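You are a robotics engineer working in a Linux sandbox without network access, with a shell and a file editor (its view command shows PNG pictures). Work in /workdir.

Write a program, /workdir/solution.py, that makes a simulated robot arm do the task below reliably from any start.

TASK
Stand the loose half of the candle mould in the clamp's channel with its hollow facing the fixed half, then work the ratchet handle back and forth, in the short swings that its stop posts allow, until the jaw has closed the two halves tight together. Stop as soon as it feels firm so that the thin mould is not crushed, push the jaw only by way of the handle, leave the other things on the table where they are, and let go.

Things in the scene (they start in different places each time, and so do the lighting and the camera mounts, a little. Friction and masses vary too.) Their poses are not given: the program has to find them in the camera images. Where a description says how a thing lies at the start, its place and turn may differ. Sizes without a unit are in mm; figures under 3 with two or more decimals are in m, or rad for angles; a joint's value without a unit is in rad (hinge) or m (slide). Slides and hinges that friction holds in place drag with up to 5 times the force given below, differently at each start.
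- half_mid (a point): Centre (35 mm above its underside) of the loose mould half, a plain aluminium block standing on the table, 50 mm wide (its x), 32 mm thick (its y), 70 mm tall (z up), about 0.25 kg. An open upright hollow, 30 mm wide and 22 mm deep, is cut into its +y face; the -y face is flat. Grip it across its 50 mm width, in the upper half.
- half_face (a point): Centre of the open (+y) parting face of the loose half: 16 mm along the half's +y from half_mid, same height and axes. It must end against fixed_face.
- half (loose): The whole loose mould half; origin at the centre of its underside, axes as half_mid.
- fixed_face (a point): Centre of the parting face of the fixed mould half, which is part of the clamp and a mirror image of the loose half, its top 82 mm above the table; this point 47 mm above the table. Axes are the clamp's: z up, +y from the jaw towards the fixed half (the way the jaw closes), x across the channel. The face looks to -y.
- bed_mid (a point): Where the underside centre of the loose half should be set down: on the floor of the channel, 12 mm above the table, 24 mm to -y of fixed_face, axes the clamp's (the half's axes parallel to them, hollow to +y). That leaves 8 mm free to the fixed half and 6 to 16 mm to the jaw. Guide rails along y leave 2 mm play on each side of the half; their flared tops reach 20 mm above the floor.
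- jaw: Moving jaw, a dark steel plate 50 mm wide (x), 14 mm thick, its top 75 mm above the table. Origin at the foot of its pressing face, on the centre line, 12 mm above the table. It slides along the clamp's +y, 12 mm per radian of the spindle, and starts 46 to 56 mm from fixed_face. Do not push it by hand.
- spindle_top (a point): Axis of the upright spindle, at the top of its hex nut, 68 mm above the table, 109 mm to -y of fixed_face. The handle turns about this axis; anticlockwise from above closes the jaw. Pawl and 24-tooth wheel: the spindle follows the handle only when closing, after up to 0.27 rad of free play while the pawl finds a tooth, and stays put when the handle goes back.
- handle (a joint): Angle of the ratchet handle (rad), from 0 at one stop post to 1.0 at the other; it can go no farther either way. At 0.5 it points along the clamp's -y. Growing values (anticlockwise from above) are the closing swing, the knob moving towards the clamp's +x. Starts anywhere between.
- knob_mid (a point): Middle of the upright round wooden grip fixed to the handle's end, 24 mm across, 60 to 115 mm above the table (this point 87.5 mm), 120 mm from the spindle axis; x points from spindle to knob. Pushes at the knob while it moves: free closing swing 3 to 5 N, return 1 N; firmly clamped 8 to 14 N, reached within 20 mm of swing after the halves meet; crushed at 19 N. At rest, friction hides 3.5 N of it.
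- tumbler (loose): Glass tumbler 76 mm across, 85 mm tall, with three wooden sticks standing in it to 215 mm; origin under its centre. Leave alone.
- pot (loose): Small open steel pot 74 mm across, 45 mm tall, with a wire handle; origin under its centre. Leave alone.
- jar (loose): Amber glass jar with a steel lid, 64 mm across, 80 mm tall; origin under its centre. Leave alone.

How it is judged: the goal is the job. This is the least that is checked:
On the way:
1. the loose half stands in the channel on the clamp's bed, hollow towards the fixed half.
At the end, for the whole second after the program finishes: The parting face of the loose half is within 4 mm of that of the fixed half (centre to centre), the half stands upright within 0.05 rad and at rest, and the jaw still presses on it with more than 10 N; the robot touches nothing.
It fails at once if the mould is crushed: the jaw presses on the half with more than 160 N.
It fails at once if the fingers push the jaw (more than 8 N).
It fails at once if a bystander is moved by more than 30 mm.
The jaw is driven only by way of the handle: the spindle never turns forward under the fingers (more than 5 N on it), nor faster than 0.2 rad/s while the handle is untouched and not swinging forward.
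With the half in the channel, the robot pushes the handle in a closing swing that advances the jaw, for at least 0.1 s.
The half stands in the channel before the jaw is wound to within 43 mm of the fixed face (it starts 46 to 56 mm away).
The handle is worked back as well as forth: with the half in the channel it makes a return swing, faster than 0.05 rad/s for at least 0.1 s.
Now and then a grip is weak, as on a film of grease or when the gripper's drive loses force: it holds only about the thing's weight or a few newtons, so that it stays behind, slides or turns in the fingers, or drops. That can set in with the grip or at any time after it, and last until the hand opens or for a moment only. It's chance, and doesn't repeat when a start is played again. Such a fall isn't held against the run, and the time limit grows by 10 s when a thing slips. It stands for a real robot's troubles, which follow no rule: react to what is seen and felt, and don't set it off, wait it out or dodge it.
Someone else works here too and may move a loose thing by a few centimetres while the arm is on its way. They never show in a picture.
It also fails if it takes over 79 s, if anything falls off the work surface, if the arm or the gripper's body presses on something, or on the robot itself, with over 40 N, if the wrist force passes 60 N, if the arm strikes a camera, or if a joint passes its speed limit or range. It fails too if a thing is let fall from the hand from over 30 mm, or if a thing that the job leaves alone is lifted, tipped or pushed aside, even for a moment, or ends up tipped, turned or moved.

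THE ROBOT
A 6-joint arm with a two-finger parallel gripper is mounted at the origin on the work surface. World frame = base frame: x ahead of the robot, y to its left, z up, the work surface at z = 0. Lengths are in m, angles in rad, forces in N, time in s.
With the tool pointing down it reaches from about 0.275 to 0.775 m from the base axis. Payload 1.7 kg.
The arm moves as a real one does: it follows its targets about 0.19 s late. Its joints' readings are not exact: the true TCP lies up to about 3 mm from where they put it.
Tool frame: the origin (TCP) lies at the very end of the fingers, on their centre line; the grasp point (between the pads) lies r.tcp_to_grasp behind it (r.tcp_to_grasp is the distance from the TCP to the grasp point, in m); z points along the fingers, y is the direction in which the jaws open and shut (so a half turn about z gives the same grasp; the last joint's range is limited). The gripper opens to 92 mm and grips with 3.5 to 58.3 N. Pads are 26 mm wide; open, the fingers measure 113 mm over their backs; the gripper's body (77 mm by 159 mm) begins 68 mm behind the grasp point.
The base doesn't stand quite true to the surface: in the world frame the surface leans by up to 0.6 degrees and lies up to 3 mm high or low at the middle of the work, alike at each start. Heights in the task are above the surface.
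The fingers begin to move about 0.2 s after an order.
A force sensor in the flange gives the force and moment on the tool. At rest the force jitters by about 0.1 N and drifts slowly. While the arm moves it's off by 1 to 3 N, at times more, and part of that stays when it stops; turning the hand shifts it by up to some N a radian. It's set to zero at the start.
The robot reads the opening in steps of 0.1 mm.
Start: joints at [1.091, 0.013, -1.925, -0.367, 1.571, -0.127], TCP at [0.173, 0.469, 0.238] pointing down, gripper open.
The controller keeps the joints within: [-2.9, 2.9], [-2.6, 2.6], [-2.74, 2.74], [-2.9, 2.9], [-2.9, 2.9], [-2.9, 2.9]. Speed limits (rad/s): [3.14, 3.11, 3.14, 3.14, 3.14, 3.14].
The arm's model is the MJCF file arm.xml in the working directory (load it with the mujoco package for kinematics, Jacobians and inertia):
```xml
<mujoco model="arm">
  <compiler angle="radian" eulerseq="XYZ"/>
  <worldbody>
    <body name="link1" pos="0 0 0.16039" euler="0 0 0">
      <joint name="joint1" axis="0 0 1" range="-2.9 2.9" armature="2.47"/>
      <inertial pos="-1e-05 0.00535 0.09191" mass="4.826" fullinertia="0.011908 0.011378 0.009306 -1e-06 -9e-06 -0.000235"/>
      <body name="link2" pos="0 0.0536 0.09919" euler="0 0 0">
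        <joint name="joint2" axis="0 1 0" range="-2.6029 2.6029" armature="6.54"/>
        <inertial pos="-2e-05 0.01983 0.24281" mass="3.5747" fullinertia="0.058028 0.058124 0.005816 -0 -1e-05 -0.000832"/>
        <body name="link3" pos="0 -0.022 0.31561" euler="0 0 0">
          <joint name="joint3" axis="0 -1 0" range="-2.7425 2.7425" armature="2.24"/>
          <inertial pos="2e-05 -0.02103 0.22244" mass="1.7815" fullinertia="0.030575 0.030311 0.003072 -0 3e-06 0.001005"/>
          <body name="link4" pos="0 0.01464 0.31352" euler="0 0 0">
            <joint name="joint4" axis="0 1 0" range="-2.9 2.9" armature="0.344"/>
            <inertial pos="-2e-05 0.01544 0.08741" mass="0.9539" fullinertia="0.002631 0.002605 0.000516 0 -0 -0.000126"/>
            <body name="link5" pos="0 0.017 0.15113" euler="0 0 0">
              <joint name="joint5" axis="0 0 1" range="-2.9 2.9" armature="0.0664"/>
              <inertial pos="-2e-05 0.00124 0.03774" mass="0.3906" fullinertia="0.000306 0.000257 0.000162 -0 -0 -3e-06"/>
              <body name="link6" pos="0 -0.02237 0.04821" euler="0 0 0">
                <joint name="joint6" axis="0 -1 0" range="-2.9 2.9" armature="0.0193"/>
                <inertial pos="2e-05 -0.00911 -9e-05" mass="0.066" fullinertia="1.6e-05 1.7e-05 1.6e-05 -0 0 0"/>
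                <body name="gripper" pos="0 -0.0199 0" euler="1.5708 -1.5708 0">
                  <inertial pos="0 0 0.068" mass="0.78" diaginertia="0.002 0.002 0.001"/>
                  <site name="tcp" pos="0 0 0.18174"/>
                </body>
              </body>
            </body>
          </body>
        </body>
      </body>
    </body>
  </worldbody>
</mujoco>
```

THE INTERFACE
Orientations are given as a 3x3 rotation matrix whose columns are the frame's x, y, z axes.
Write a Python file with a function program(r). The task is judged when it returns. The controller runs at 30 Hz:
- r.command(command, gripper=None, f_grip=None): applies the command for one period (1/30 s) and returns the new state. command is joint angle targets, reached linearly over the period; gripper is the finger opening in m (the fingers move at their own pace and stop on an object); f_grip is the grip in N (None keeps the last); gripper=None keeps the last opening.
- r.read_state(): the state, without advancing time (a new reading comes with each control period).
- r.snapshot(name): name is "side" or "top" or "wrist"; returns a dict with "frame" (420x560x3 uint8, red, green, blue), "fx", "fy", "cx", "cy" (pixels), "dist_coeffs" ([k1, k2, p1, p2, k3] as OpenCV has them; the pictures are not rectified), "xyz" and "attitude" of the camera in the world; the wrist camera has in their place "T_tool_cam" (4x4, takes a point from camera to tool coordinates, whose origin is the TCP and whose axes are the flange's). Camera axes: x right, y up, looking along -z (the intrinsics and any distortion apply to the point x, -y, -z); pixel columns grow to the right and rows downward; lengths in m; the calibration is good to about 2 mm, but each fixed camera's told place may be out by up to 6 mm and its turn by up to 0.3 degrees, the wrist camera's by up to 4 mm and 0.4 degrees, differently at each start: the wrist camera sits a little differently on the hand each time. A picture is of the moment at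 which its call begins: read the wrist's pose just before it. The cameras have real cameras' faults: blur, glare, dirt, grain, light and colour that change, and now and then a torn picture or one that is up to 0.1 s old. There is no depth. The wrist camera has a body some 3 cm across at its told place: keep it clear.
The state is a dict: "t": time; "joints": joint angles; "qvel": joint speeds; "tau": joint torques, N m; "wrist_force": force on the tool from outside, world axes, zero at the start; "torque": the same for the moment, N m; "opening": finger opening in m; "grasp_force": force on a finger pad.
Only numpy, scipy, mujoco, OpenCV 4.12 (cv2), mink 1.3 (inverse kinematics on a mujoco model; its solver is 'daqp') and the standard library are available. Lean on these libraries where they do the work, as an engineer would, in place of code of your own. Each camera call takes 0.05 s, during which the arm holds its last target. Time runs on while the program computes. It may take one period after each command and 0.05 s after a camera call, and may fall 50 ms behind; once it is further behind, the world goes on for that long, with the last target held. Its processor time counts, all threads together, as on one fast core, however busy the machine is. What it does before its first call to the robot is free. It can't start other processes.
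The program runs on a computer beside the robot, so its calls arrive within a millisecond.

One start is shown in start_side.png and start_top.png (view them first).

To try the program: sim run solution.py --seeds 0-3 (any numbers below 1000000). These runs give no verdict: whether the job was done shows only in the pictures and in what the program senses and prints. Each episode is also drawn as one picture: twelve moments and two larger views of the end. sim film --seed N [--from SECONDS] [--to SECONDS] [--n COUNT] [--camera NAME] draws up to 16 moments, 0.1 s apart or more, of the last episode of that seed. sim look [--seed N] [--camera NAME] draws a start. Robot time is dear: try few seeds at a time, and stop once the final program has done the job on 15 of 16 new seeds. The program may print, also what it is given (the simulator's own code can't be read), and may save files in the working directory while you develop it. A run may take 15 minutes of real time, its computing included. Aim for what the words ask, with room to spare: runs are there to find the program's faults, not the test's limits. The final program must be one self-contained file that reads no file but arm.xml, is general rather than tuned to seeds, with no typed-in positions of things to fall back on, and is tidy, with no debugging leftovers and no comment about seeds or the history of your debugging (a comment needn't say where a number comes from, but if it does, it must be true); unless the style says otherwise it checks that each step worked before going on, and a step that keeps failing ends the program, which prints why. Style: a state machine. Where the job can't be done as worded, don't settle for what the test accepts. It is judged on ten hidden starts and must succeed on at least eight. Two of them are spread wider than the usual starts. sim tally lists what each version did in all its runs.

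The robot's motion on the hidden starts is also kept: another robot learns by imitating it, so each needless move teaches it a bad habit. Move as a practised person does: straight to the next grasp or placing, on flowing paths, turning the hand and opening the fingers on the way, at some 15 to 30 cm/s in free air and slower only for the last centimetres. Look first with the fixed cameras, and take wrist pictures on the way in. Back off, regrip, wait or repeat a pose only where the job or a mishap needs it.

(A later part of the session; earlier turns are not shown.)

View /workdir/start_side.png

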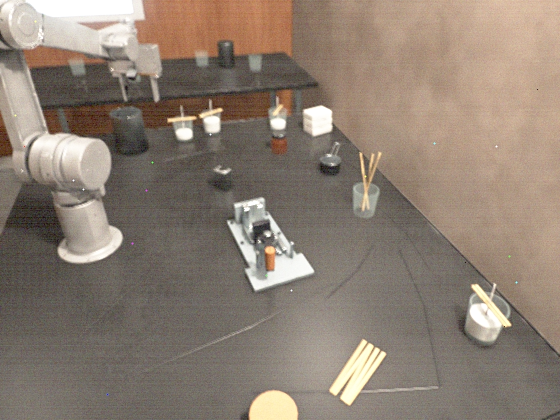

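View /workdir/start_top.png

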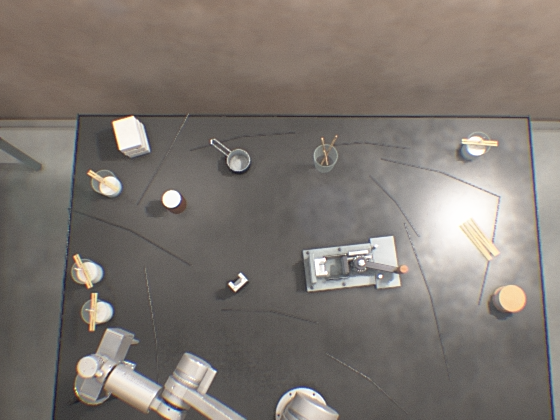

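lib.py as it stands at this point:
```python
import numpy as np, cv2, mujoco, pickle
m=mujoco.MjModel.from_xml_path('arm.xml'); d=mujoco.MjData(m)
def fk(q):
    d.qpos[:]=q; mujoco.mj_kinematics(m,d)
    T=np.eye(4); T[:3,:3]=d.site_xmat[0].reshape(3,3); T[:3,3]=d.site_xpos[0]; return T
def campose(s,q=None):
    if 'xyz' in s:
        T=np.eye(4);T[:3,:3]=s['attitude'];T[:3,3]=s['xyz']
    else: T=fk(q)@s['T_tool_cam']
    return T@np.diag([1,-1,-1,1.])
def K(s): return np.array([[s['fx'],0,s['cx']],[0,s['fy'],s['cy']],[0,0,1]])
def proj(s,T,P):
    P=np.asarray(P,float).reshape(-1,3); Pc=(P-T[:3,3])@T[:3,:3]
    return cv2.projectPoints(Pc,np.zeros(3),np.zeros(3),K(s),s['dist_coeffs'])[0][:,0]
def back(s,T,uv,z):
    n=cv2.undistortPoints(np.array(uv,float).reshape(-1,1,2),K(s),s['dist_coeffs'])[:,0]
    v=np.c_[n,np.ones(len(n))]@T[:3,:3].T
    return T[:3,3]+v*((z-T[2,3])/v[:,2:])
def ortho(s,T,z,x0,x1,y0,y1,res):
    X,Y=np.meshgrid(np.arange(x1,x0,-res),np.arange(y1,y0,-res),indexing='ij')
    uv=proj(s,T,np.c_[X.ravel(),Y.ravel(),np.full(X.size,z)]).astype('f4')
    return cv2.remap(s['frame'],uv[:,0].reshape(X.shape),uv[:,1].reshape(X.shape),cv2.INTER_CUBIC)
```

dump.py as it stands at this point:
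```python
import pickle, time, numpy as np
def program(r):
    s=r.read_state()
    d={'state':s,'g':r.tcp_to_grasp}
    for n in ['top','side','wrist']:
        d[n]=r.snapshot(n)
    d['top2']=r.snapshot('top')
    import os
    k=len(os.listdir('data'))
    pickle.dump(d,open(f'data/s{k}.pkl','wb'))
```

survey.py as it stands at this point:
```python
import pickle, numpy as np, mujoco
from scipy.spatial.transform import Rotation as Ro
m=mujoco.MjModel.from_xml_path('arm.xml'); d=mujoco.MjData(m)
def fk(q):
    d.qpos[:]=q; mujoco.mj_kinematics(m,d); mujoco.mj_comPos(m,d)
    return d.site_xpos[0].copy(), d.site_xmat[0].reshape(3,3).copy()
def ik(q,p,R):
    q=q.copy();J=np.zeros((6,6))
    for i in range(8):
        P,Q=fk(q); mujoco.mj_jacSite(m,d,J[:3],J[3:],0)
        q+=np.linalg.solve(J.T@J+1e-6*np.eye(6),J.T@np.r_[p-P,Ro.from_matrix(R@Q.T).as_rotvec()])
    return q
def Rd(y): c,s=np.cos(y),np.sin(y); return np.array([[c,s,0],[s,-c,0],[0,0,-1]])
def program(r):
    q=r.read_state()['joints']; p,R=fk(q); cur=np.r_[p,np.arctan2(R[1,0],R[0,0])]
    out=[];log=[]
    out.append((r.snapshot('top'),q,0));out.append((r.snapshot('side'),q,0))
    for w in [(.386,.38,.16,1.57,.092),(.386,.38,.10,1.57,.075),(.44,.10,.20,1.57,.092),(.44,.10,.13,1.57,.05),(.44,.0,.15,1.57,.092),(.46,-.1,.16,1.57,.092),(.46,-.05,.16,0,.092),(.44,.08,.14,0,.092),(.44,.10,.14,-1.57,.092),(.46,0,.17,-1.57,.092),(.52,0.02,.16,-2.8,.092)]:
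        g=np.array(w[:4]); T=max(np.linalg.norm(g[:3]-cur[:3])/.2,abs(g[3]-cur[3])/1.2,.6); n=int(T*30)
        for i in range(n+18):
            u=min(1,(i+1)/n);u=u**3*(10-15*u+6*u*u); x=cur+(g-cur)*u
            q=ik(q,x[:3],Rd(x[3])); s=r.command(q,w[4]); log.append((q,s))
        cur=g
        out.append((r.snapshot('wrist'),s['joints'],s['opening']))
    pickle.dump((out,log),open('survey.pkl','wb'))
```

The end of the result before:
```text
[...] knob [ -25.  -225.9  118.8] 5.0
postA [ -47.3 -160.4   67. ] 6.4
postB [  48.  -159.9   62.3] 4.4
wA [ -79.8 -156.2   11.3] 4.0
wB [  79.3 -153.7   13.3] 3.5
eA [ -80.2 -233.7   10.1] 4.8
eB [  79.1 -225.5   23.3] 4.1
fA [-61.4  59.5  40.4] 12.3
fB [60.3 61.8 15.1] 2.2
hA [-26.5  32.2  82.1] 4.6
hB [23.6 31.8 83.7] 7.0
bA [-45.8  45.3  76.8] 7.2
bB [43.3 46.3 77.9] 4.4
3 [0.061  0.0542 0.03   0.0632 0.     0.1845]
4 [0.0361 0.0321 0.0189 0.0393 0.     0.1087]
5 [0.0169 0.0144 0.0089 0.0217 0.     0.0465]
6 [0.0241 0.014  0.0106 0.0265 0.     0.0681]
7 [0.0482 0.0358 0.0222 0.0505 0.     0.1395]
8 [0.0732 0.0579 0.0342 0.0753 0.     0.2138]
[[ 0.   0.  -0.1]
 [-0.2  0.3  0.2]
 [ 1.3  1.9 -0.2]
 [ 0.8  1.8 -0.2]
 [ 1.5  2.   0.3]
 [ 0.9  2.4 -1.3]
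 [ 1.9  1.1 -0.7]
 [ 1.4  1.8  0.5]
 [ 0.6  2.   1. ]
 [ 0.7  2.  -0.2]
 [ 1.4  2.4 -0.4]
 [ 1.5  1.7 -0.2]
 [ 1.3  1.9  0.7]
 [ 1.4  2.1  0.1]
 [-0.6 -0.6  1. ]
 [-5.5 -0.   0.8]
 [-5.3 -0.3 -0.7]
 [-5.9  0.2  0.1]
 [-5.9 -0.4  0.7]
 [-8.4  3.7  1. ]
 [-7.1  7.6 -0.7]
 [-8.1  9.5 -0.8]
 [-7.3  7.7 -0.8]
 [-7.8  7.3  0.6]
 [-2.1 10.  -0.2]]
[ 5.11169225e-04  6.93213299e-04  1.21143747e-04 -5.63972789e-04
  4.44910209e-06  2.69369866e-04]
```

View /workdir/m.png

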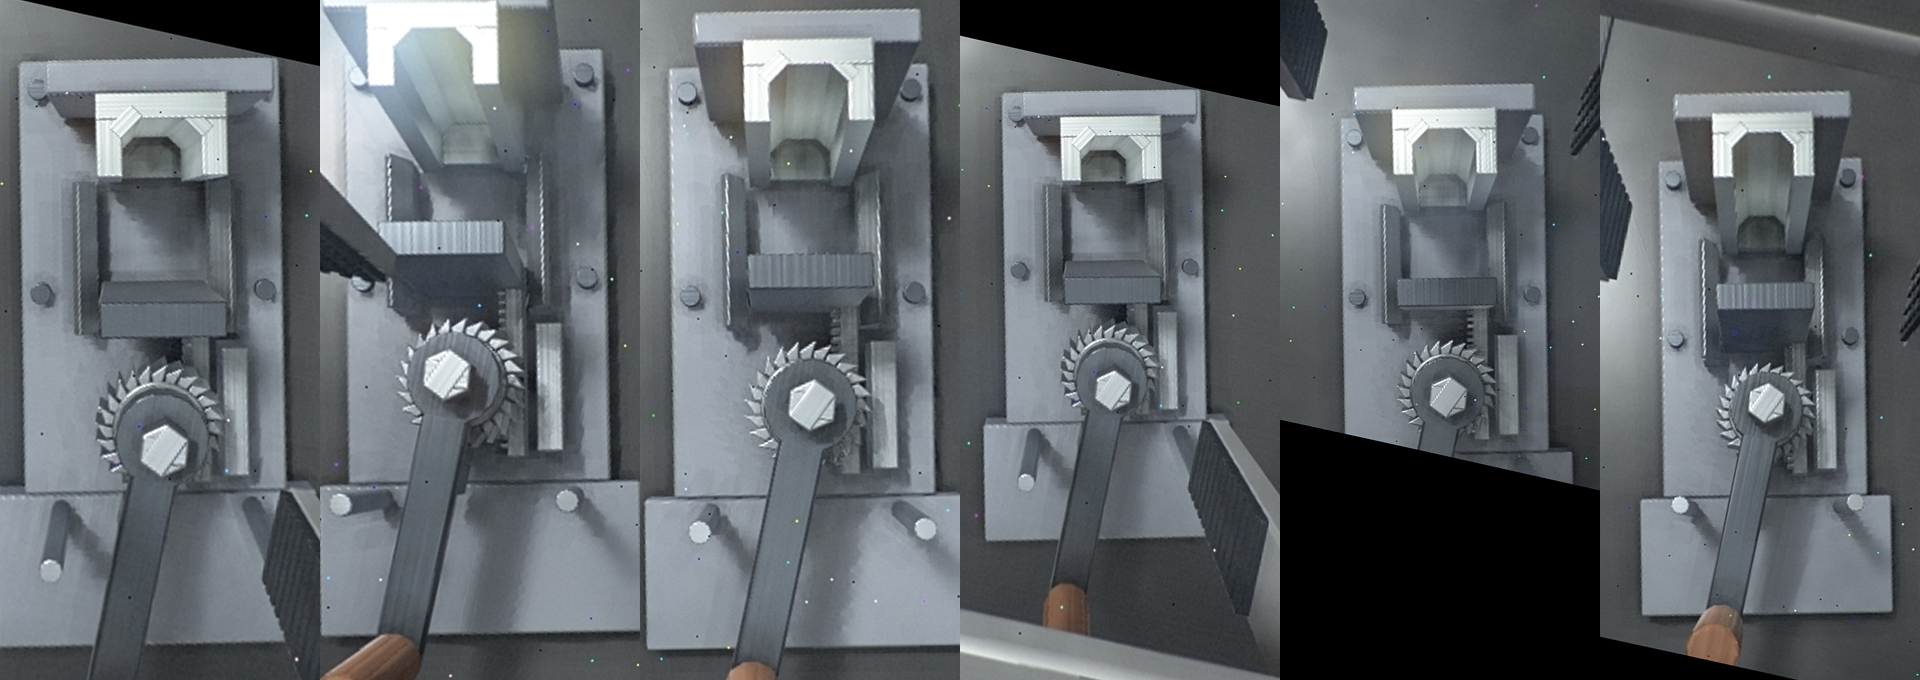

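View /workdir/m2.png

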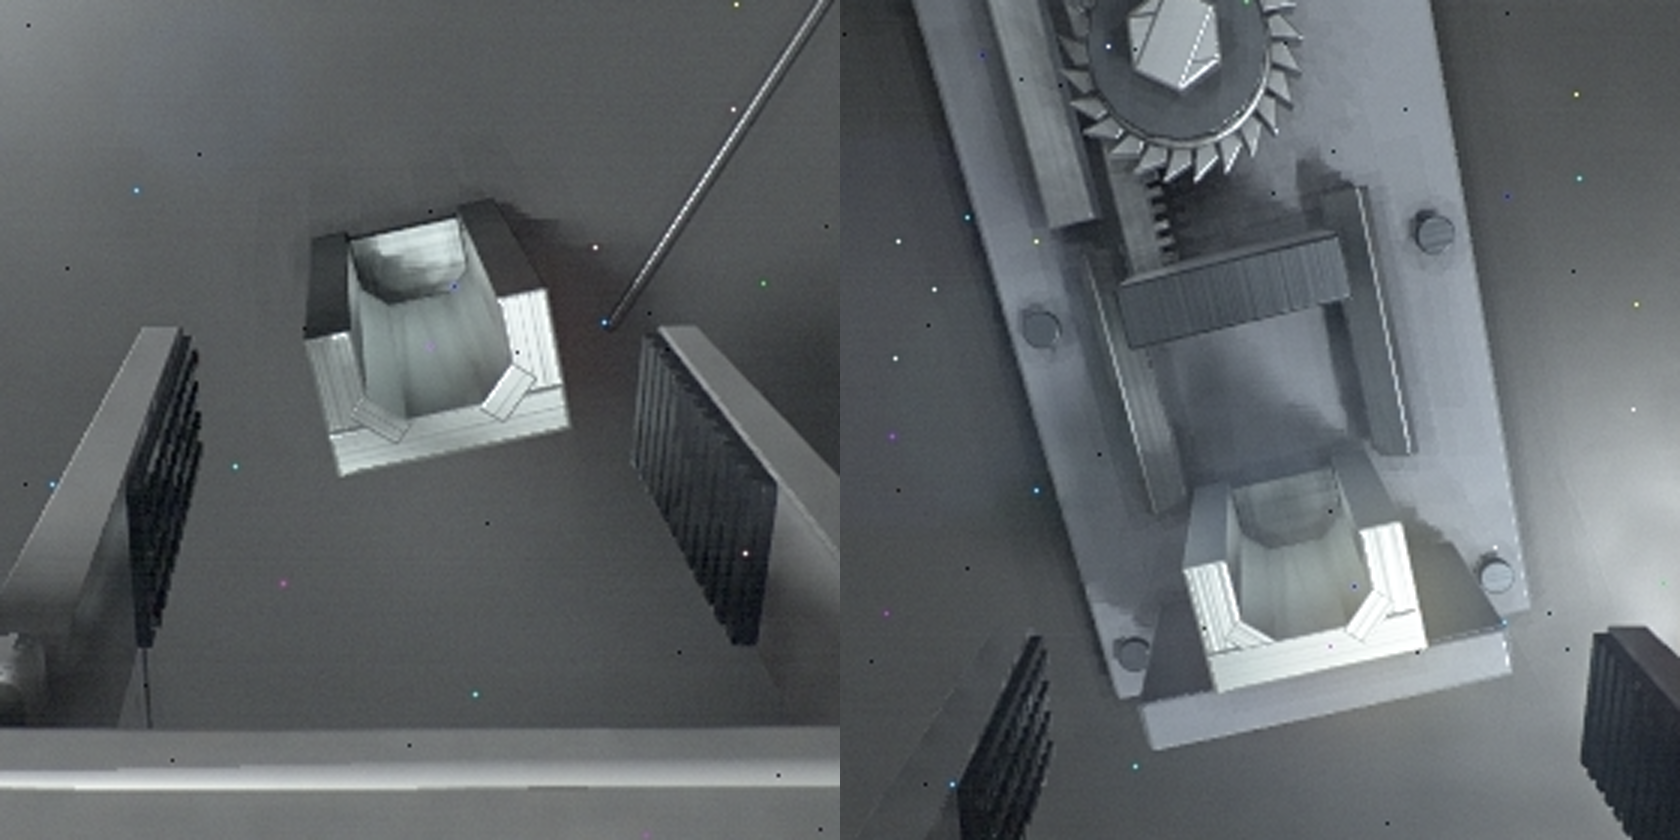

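```bash
cd /workdir; cat > p1_vision.py <<'E'
"""Stand the loose mould half in the clamp, then ratchet the jaw shut until it feels firm.

The top camera gives the rough places of half, clamp and knob; the wrist camera refines them by
fitting edge models; the wrist force tells when the half is down and when the clamp is tight.
"""
from collections import deque
from itertools import product

import cv2
import mink
import mujoco
import numpy as np
from scipy.spatial.transform import Rotation

cv2.setNumThreads(1)
MM = 1e-3
DT = 1 / 30

# The half: origin at the centre of its underside, hollow towards +y.
HALF_WIDTH, HALF_THICK, HALF_TALL = 0.050, 0.032, 0.070
HALF_TOP = np.array([(-25, -16), (25, -16), (25, 16), (15, 16), (15, 1), (8, -6), (-8, -6),
                     (-15, 1), (-15, 16), (-25, 16)]) * MM

# The clamp: origin on the table below fixed_face.
BED = np.array([0, -0.024, 0.012])
SPINDLE = np.array([0, -0.109, 0])
PLATE = np.array([(65, 57), (-65, 57), (-65, -157), (-80, -157), (-80, -233), (80, -233),
                  (80, -157), (65, -157)]) * MM
FIXED_TOP = HALF_TOP * -1 + (0, HALF_THICK / 2)
FIXED_HEIGHT = 0.082
HANDLE_LENGTH, KNOB_WIDTH, KNOB_HEIGHT = 0.120, 0.024, 0.115


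# ---------------------------------------------------------------- geometry

def pose(xyz=(0, 0, 0), rotvec=(0, 0, 0)):
    T = np.eye(4)
    T[:3, :3] = cv2.Rodrigues(np.array(rotvec, float))[0]
    T[:3, 3] = xyz
    return T


def upright(x, y, z, yaw):
    return pose((x, y, z), (0, 0, yaw))


def apply(T, points):
    return np.asarray(points) @ T[:3, :3].T + T[:3, 3]


def yaw_of(T):
    return np.arctan2(T[1, 0], T[0, 0])


def wrap(angle):
    return (angle + np.pi) % (2 * np.pi) - np.pi


def lift(outline, z):
    return np.c_[outline, np.full(len(outline), z)]


def span(reach, step):
    n = round(reach / step)
    return np.arange(-n, n + 1) * step


def knob_at(angle):
    """Foot of the knob in the clamp's frame for a handle angle."""
    return SPINDLE + HANDLE_LENGTH * np.array([np.sin(angle - 0.5), -np.cos(angle - 0.5), 0])


class Shape:
    """Points along a thing's edges, and boxes that stand for its bulk and may hide them.

    Each point has a tangent and a flag that says whether the face on its left is the brighter.
    """

    def __init__(self, boxes):
        self.boxes = np.array(boxes, float).reshape(-1, 2, 3) * MM
        self.points, self.tangents = np.zeros((2, 0, 3))
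        self.polar = np.zeros(0, bool)

    def edge(self, a, b, step, polar=False):
        a, b = np.array(a, float), np.array(b, float)
        length = np.linalg.norm(b - a)
        n = max(1, round(length / step) - 1)
        self.points = np.r_[self.points, np.linspace(a, b, n + 2)[1:-1]]
        self.tangents = np.r_[self.tangents, np.tile((b - a) / length, (n, 1))]
        self.polar = np.r_[self.polar, np.full(n, polar)]

    def loop(self, outline, z, step, polar=False):
        corners = lift(outline, z)
        for a, b in zip(corners, np.roll(corners, -1, 0)):
            self.edge(a, b, step, polar)

    def hides(self, T, eye, points):
        """Which world points this shape, placed at T, hides from the eye."""
        to_local = np.linalg.inv(T)
        eye = apply(to_local, eye)
        rays = apply(to_local, points) - eye + 1e-12
        lo = (self.boxes[:, None, 0] + 0.4 * MM - eye) / rays
        hi = (self.boxes[:, None, 1] - 0.4 * MM - eye) / rays
        enter, leave = np.minimum(lo, hi).max(2), np.maximum(lo, hi).min(2)
        return ((enter < leave) & (enter < 1) & (leave > 0)).any(0)


def half_shape():
    shape = Shape([(-25, -16, 0, 25, -6, 70), (-25, -16, 0, -15, 16, 70), (15, -16, 0, 25, 16, 70),
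                   (-25, -16, 0, 25, 16, 6)])
    shape.loop(HALF_TOP, HALF_TALL, 2.5 * MM, polar=True)
    shape.loop(HALF_TOP[[0, 1, 2, 9]], 0, 5 * MM)
    for x, y in HALF_TOP[[0, 1, 2, 3, 8, 9]]:
        shape.edge((x, y, 0.006), (x, y, HALF_TALL), 8 * MM)
    return shape


def clamp_shape():
    shape = Shape([(-65, -157, 0, 65, 57, 12), (-80, -233, 0, 80, -157, 12),
                   (-25, 0, 12, 25, 32, 82), (-45, 32, 12, 45, 46, 78),
                   (-25, -70, 12, 25, -46, 75), (-25, -135, 12, 45, -80, 55)])
    shape.loop(PLATE, BED[2], 6 * MM, polar=True)
    shape.loop(FIXED_TOP, FIXED_HEIGHT, 2.5 * MM, polar=True)
    return shape


def hand_shape(opening):
    """The fingers and the gripper's body in the tool frame, a little oversize."""
    y = opening / 2 / MM
    return Shape([(-16, y, -80, 16, y + 18, 4), (-16, -y - 18, -80, 16, -y, 4),
                  (-45, -90, -150, 45, 90, -72), (-22, y, -80, 22, y + 60, -52),
                  (-22, -y - 60, -80, 22, -y, -52)])


HALF, CLAMP = half_shape(), clamp_shape()


# ---------------------------------------------------------------- vision

class View:
    """An undistorted picture and the pose of the camera that took it."""

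    def __init__(self, shot, tool=None, opening=None):
        self.K = np.array([[shot["fx"], 0, shot["cx"]], [0, shot["fy"], shot["cy"]], [0, 0, 1]])
        self.colour = cv2.undistort(shot["frame"], self.K, np.array(shot["dist_coeffs"]))
        grey = cv2.cvtColor(self.colour, cv2.COLOR_RGB2GRAY)
        self.tool, self.blockers = tool, []
        if tool is None:
            camera = np.eye(4)
            camera[:3, :3], camera[:3, 3] = shot["attitude"], shot["xyz"]
        else:
            camera = tool @ shot["T_tool_cam"]
            grey = cv2.medianBlur(grey, 3)
            self.blockers.append((hand_shape(opening), tool))
        self.grey = grey.astype(np.float32)
        self.eye = camera[:3, 3]
        self.P = self.K @ np.linalg.inv(camera @ np.diag([1., -1, -1, 1]))[:3]

    def project(self, points):
        h = points @ self.P[:, :3].T + self.P[:, 3]
        return h[..., :2] / h[..., 2:]

    @staticmethod
    def sample(image, uv):
        return cv2.remap(image, uv.astype(np.float32), None, cv2.INTER_LINEAR,
                         borderMode=cv2.BORDER_REPLICATE)

    def plan(self, corner, size, z, res):
        """The picture laid on the level plane at height z: columns along x, rows along y."""
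        grid = np.array([[res, 0, corner[0]], [0, res, corner[1]], [0, 0, z], [0, 0, 1]])
        return cv2.warpPerspective(self.grey, self.P @ grid, tuple(int(s / res) for s in size),
                                   flags=cv2.INTER_LINEAR | cv2.WARP_INVERSE_MAP,
                                   borderMode=cv2.BORDER_REPLICATE)

    def visible(self, shape, T):
        points = apply(T, shape.points)
        uv = self.project(points)
        seen = ((uv > 6) & (uv < np.array(self.grey.shape[::-1]) - 6)).all(1)
        for other, place in self.blockers + [(shape, T)]:
            seen &= ~other.hides(place, self.eye, points)
        return seen

    def outline(self, shape, T, seen):
        """Pixels of a shape's seen points, and unit normals there towards the bright side."""
        points = apply(T, shape.points[seen])
        uv = self.project(points)
        along = self.project(points + 1e-4 * shape.tangents[seen] @ T[:3, :3].T) - uv
        along /= np.linalg.norm(along, axis=1, keepdims=True) + 1e-12
        return uv, np.c_[along[:, 1], -along[:, 0]]

    def search(self, shape, poses, shifts):
        """The best of some poses, each tried at some world shifts, by how well edges line up."""
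        soft = cv2.GaussianBlur(self.grey, (0, 0), 2)
        slope = cv2.merge([cv2.Sobel(soft, -1, 1, 0, scale=1 / 8),
                           cv2.Sobel(soft, -1, 0, 1, scale=1 / 8)])
        best = (-np.inf, poses[0])
        for T in poses:
            seen = self.visible(shape, T)
            if seen.sum() < 12:
                continue
            normals = self.outline(shape, T, seen)[1].astype(np.float32)
            g = self.sample(slope, self.project(apply(T, shape.points[seen]) + shifts[:, None]))
            across = g[..., 0] * normals[:, 0] + g[..., 1] * normals[:, 1]
            along = np.abs(g[..., 0] * normals[:, 1] - g[..., 1] * normals[:, 0])
            across = np.where(shape.polar[seen], across, np.abs(across))
            score = ((across - along) / (np.abs(across) + along + 4)).mean(1)
            if score.max() > best[0]:
                best = (score.max(), pose(shifts[score.argmax()]) @ T)
        return best[1]

    def edge_offsets(self, uv, normals, polar, reach):
        """How far along each normal the nearest clear edge lies (pixels), and its strength."""
        steps = np.arange(-reach - 2, reach + 3)
        line = uv[:, None] + steps[:, None] * normals[:, None]
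        side = normals[:, None, ::-1] * (1, -1)
        profile = sum(self.sample(self.grey, line + k * side) for k in (-1.5, 0, 1.5)) / 3
        slope = (profile[:, 2:] - profile[:, :-2]) / 2
        slope = np.where(polar[:, None], slope, np.abs(slope))
        left, mid, right = slope[:, :-2], slope[:, 1:-1], slope[:, 2:]
        peaks = np.where((mid >= left) & (mid > right), mid, 0)
        k = (peaks * np.exp(-(steps[2:-2] / reach) ** 2)).argmax(1)
        rows = np.arange(len(k))
        a, b, c = left[rows, k], mid[rows, k], right[rows, k]
        fraction = np.clip(0.5 * (a - c) / np.minimum(a - 2 * b + c, -1e-6), -0.5, 0.5)
        return k - reach + fraction, peaks[rows, k]

    def fit(self, shape, start, sigma, reaches=(7, 5, 3, 3)):
        """Refine a pose on the picture's edges; returns it and the share of edge points found.

        sigma says how far the pose may stray, along and about the shape's own axes.
        """
        x, sigma, share = np.zeros(6), np.array(sigma), 0.0

        def place(x):
            return start @ pose(x[:3], x[3:])

        for reach in reaches:
            seen = self.visible(shape, place(x))
            if seen.sum() < 25:
                return start, 0.0
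            points = shape.points[seen]
            uv, normals = self.outline(shape, place(x), seen)
            offset, strength = self.edge_offsets(uv, normals, shape.polar[seen], reach)
            J = np.stack([((self.project(apply(place(x + d), points)) - uv) * normals).sum(1)
                          for d in np.diag(sigma * 1e-3)], 1) * 1e3
            step = np.zeros(6)
            for _ in range(4):
                miss = offset - J @ step
                w = np.clip(strength / 8, 0, 1) / (1 + (miss / (0.25 * reach)) ** 2) ** 2
                step = np.linalg.solve(J.T * w @ J + np.eye(6), J.T * w @ offset - x / sigma)
            x += step * sigma
            found = (np.abs(offset - J @ step) < 1.3) & (strength > 2)
            share = found[shape.polar[seen]].mean() if shape.polar[seen].any() else found.mean()
        return place(x), share


def silhouettes(outline, yaws, res, margin, dim=()):
    """Templates of a bright outline on a dark ground, one for each yaw; dim parts are half lit."""
    templates = []
    for yaw in yaws:
        R = upright(0, 0, 0, yaw)[:2, :2]
        half = np.ceil((np.abs(outline @ R.T).max(0) + margin) / res).astype(int)
        image = np.zeros(2 * half[::-1] + 1, np.uint8)
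        for part, level in [(part, 60) for part in dim] + [(outline, 255)]:
            corners = np.round((part @ R.T / res + half) * 16).astype(np.int32)
            cv2.fillPoly(image, [corners], level, cv2.LINE_AA, 4)
        templates.append((yaw, cv2.GaussianBlur(image.astype(np.float32), (0, 0), 0.7), half))
    return templates


def match(view, templates, corner, size, z, res, allowed=None):
    """Best (score, x, y, yaw) of each template on the level plane at z, the best first."""
    plan = view.plan(corner, size, z, res)
    plan += 6 * (np.indices(plan.shape).sum(0) % 2 * 2 - 1)  # a floor of contrast: flat scores low
    if allowed is not None:
        rows, cols = np.indices(plan.shape)
        allowed = allowed(np.stack([cols, rows], -1) * res + corner)
    found = []
    for yaw, template, half in templates:
        score = cv2.matchTemplate(plan, template, cv2.TM_CCOEFF_NORMED)
        if allowed is not None:
            score *= allowed[half[1]:-half[1], half[0]:-half[0]]
        _, best, _, at = cv2.minMaxLoc(score)
        found.append((best, *((at + half) * res + corner), yaw))
    return sorted(found, reverse=True)


PLATE_MIDDLE = np.array([0, -0.088])
PLATE_TEMPLATES = silhouettes(PLATE - PLATE_MIDDLE, span(np.pi, np.pi / 30)[1:], 0.008, 0.016)
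HALF_TEMPLATES = silhouettes(HALF_TOP, span(np.pi, np.pi / 12)[1:], 0.003, 0.012,
                             dim=[HALF_TOP[[0, 1, 2, 9]]])
WORK_CORNER, WORK_SIZE = np.array([0.1, -0.6]), np.array([0.8, 1.2])


def find_clamp(top):
    """The clamp's pose in the top picture, and the share of its edges that were found."""
    _, x, y, yaw = match(top, PLATE_TEMPLATES, WORK_CORNER, WORK_SIZE, BED[2], 0.008)[0]
    shifts = np.array(list(product(span(0.012, 0.004), span(0.016, 0.004), [0])))
    poses = [upright(x, y, 0, yaw + turn) @ pose((*-PLATE_MIDDLE, 0)) for turn in span(0.1, 0.025)]
    return top.fit(CLAMP, top.search(CLAMP, poses, shifts), (0.01, 0.01, 1e-4, 1e-4, 1e-4, 0.05),
                   reaches=(3, 2, 2))


def find_handle(top, clamp):
    """The handle's angle from the wooden knob's colour, and how well the knob stands out."""
    angles = np.arange(-0.2, 1.2, 0.01)
    disc = [(x, y, KNOB_HEIGHT - 0.005) for x, y in product(span(0.009, 0.003), repeat=2)
            if np.hypot(x, y) < 0.01]
    points = np.array([apply(clamp, knob_at(a) + disc) for a in angles])
    rgb = top.sample(top.colour, top.project(points)).mean(1)
    warmth = rgb[:, 0] - rgb[:, 2]
    warmth -= np.median(warmth)
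    weight = np.maximum(warmth - 0.5 * warmth.max(), 0)
    return np.average(angles, weights=weight + 1e-9), warmth.max()


def find_half(top, clamp):
    """The standing half's pose in the top picture, within reach and off the clamp, and a score."""
    def allowed(xy):
        local = (xy - clamp[:2, 3]) @ clamp[:2, :2] - PLATE_MIDDLE
        radius = np.linalg.norm(xy, axis=-1)
        return (radius > 0.25) & (radius < 0.78) & (np.abs(local) > (0.075, 0.155)).any(-1)

    score, x, y, yaw = match(top, HALF_TEMPLATES, WORK_CORNER, WORK_SIZE, HALF_TALL, 0.003,
                             allowed)[0]
    return upright(x, y, 0, yaw), score


def refine_half(view, guess, reach=0.07):
    """The standing half's pose from a wrist picture, and the share of its edges found."""
    size = np.full(2, 2 * (reach + 0.045))
    found = match(view, HALF_TEMPLATES, guess[:2, 3] - size / 2, size, guess[2, 3] + HALF_TALL, 0.003)
    _, x, y, yaw = found[0]
    poses = [upright(x, y, guess[2, 3], yaw + flip + turn)
             for flip in (0, np.pi) for turn in span(0.12, 0.12)]
    shifts = np.array(list(product(span(0.004, 0.002), span(0.004, 0.002), [0])))
    return view.fit(HALF, view.search(HALF, poses, shifts), (0.01, 0.01, 0.006, 0.005, 0.005, 0.2))


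def refine_clamp(view, guess, reach):
    """The clamp's pose from a wrist picture, and the share of its edges found."""
    shifts = np.array(list(product(span(reach, 0.0025), span(reach, 0.0025), [0])))
    return view.fit(CLAMP, view.search(CLAMP, [guess], shifts),
                    (0.01, 0.01, 0.006, 0.006, 0.006, 0.03))
E
cat > t2.py <<'E'
from p1_vision import *
import lib,pickle,time,glob
def draw(v,shape,T,im=None,k=1,col=(0,255,0)):
    if im is None: im=cv2.resize(v.colour[...,::-1],None,fx=k,fy=k,interpolation=cv2.INTER_CUBIC)
    s=v.visible(shape,T)
    for p in v.project(apply(T,shape.points[s])): cv2.circle(im,tuple(np.round(((p+.5)*k-.5)*8).astype(int)),6,col,-1,cv2.LINE_AA,3)
    return im
if __name__=='__main__':
  ims=[]
  for k in range(16):
    D=pickle.load(open(f'data/s{k}.pkl','rb'))
    for n in ['top','top2']:
        t=time.time();v=View(D[n]);C,sc=find_clamp(v);t1=time.time();a,w=find_handle(v,C);H,sh=find_half(v,C)
        print(k,C[:2,3].round(4),round(yaw_of(C),3),round(sc,2),'|',round(a,3),round(w),'|',H[:2,3].round(3),round(yaw_of(H),2),round(sh,2),round(t1-t,3),round(time.time()-t1,3))
    im=draw(v,CLAMP,C,k=2);draw(v,HALF,H,im,2,(0,0,255));cv2.circle(im,tuple((v.project(apply(C,knob_at(a)+(0,0,.115)))*2).astype(int)),2,(255,0,0),-1)
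    ims.append(im[340:660,270:880])
  cv2.imwrite('m.png',np.vstack([np.hstack(ims[i:i+3]) for i in range(0,15,3)]))
  o,l=pickle.load(open('survey.pkl','rb'));v=View(o[0][0]);C,_=find_clamp(v);H,_=find_half(v,C);ims=[]
  for i in range(2,13):
    s,q,op=o[i];t=time.time();v=View(s,lib.fk(q),op)
    T,sh=refine_half(v,H) if i<4 else refine_clamp(v,C,.02)
    print(i,(T[:3,3]*1e3).round(1),Rotation.from_matrix(T[:3,:3]).as_euler('xyz').round(4),round(sh,2),round(time.time()-t,3))
    ims.append(draw(v,HALF if i<4 else CLAMP,T))
  cv2.imwrite('m2.png',np.vstack([np.hstack((ims+ims)[i:i+3]) for i in range(0,12,3)]))
E
OMP_NUM_THREADS=1 python t2.py
```

View /workdir/m.png

View /workdir/m2.png

```text
0 [0.4362 0.1001] 0.224 0.77 | 0.267 94 | [0.388 0.378] 0.26 0.87 0.029 0.04
0 [0.4362 0.1001] 0.224 0.77 | 0.267 94 | [0.388 0.378] 0.26 0.87 0.024 0.038
1 [ 0.5377 -0.0775] -0.244 0.87 | 0.106 78 | [0.577 0.339] 1.57 0.89 0.024 0.039
1 [ 0.5377 -0.0775] -0.244 0.86 | 0.106 78 | [0.577 0.339] 1.57 0.89 0.023 0.038
2 [0.4359 0.0326] 0.043 0.99 | 0.964 66 | [0.34 0.3 ] -1.05 0.88 0.024 0.04
2 [0.4359 0.0326] 0.043 0.98 | 0.964 65 | [0.34 0.3 ] -1.05 0.88 0.024 0.038
3 [ 0.6167 -0.067 ] -0.112 0.89 | 0.253 70 | [0.538 0.339] 2.62 0.88 0.025 0.042
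3 [ 0.6167 -0.067 ] -0.112 0.9 | 0.253 70 | [0.538 0.339] 2.62 0.88 0.024 0.038
4 [0.6105 0.1276] -0.214 0.86 | 0.939 83 | [0.466 0.183] -0.52 0.89 0.024 0.04
4 [0.6106 0.1275] -0.214 0.86 | 0.94 82 | [0.466 0.183] -0.52 0.89 0.024 0.038
5 [0.6296 0.0552] -0.203 0.97 | 0.498 70 | [0.421 0.192] -2.62 0.88 0.024 0.039
5 [0.6294 0.0546] -0.203 0.98 | 0.501 75 | [0.421 0.192] -2.62 0.88 0.024 0.038
6 [0.5237 0.1045] -0.058 0.88 | 0.151 75 | [0.532 0.291] -1.31 0.91 0.024 0.038
6 [0.5236 0.1045] -0.058 0.95 | 0.149 78 | [0.532 0.291] -1.31 0.91 0.024 0.038
7 [ 0.4958 -0.0598] -0.133 0.97 | 0.162 58 | [0.505 0.3  ] 0.52 0.89 0.024 0.039
7 [ 0.4958 -0.0598] -0.133 0.98 | 0.162 58 | [0.505 0.3  ] 0.52 0.89 0.024 0.038
8 [ 0.547  -0.0034] 0.141 0.96 | 0.16 67 | [0.511 0.273] -0.52 0.9 0.023 0.038
8 [ 0.547  -0.0033] 0.141 0.97 | 0.162 66 | [0.511 0.273] -0.52 0.89 0.023 0.037
9 [0.5404 0.0381] 0.138 0.91 | 0.742 69 | [0.541 0.405] -1.83 0.8 0.023 0.037
9 [0.5404 0.0381] 0.138 0.91 | 0.733 67 | [0.538 0.405] -1.83 0.78 0.023 0.038
10 [ 0.4993 -0.0547] -0.179 0.85 | 0.856 89 | [0.52  0.186] 1.57 0.89 0.024 0.037
10 [ 0.4993 -0.0546] -0.179 0.84 | 0.856 90 | [0.52  0.186] 1.57 0.9 0.023 0.038
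11 [ 0.5025 -0.0276] -0.23 0.76 | 0.197 28 | [0.52  0.387] -2.88 0.84 0.024 0.039
11 [ 0.5027 -0.0276] -0.23 0.8 | 0.2 43 | [0.52  0.387] -2.88 0.85 0.024 0.038
12 [ 0.5946 -0.0044] -0.161 0.9 | 0.985 63 | [0.415 0.309] 0.52 0.9 0.024 0.04
12 [ 0.5946 -0.0044] -0.161 0.91 | 0.986 63 | [0.415 0.309] 0.52 0.9 0.024 0.038
13 [ 0.5917 -0.0493] -0.118 0.99 | 0.759 51 | [0.568 0.216] -2.88 0.89 0.024 0.039
13 [ 0.5918 -0.0491] -0.118 0.99 | 0.759 48 | [0.568 0.216] -2.88 0.89 0.024 0.038
14 [ 0.4391 -0.4384] 3.026 0.2 | 1.011 2 | [0.394 0.372] 2.36 0.89 0.024 0.04
14 [ 0.447  -0.4012] 3.033 0.15 | 0.756 2 | [0.394 0.372] 2.36 0.88 0.024 0.038
15 [ 0.639  -0.4331] 1.656 0.25 | 0.105 2 | [0.523 0.168] 1.57 0.91 0.024 0.038
15 [ 0.6403 -0.4372] 1.667 0.27 | 0.235 2 | [0.523 0.168] 1.57 0.91 0.024 0.038
2 [390.1 365.3  -2.8] [-1.000e-04  9.000e-04  2.239e-01] 1.0 0.011
3 [391.3 365.2   2.8] [-0.0012  0.001   0.3417] 1.0 0.01
4 [438.5  89.4  -0.9] [0.     0.0049 0.2314] 0.83 0.009
5 [ 4.388e+02  8.930e+01 -4.000e-01] [-2.000e-04  2.800e-03  2.314e-01] 0.75 0.008
6 [438.2  89.7  -0. ] [-0.0016  0.0046  0.2316] 0.99 0.009
7 [4.369e+02 9.240e+01 2.000e-01] [-2.300e-03  2.000e-04  2.319e-01] 0.98 0.008
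8 [438.8  96.2  -1.9] [ 0.0006 -0.0013  0.2328] 0.93 0.008
9 [4.404e+02 9.360e+01 4.000e-01] [-1.800e-03 -1.000e-04  2.324e-01] 0.91 0.008
10 [444.9  92.5  -0.5] [-0.0014 -0.0009  0.2309] 1.0 0.008
11 [ 4.438e+02  9.530e+01 -2.000e-01] [-0.0017  0.0003  0.2306] 0.95 0.008
12 [443.1  89.5  -1.1] [ 0.0056 -0.0023  0.2292] 0.94 0.01
```

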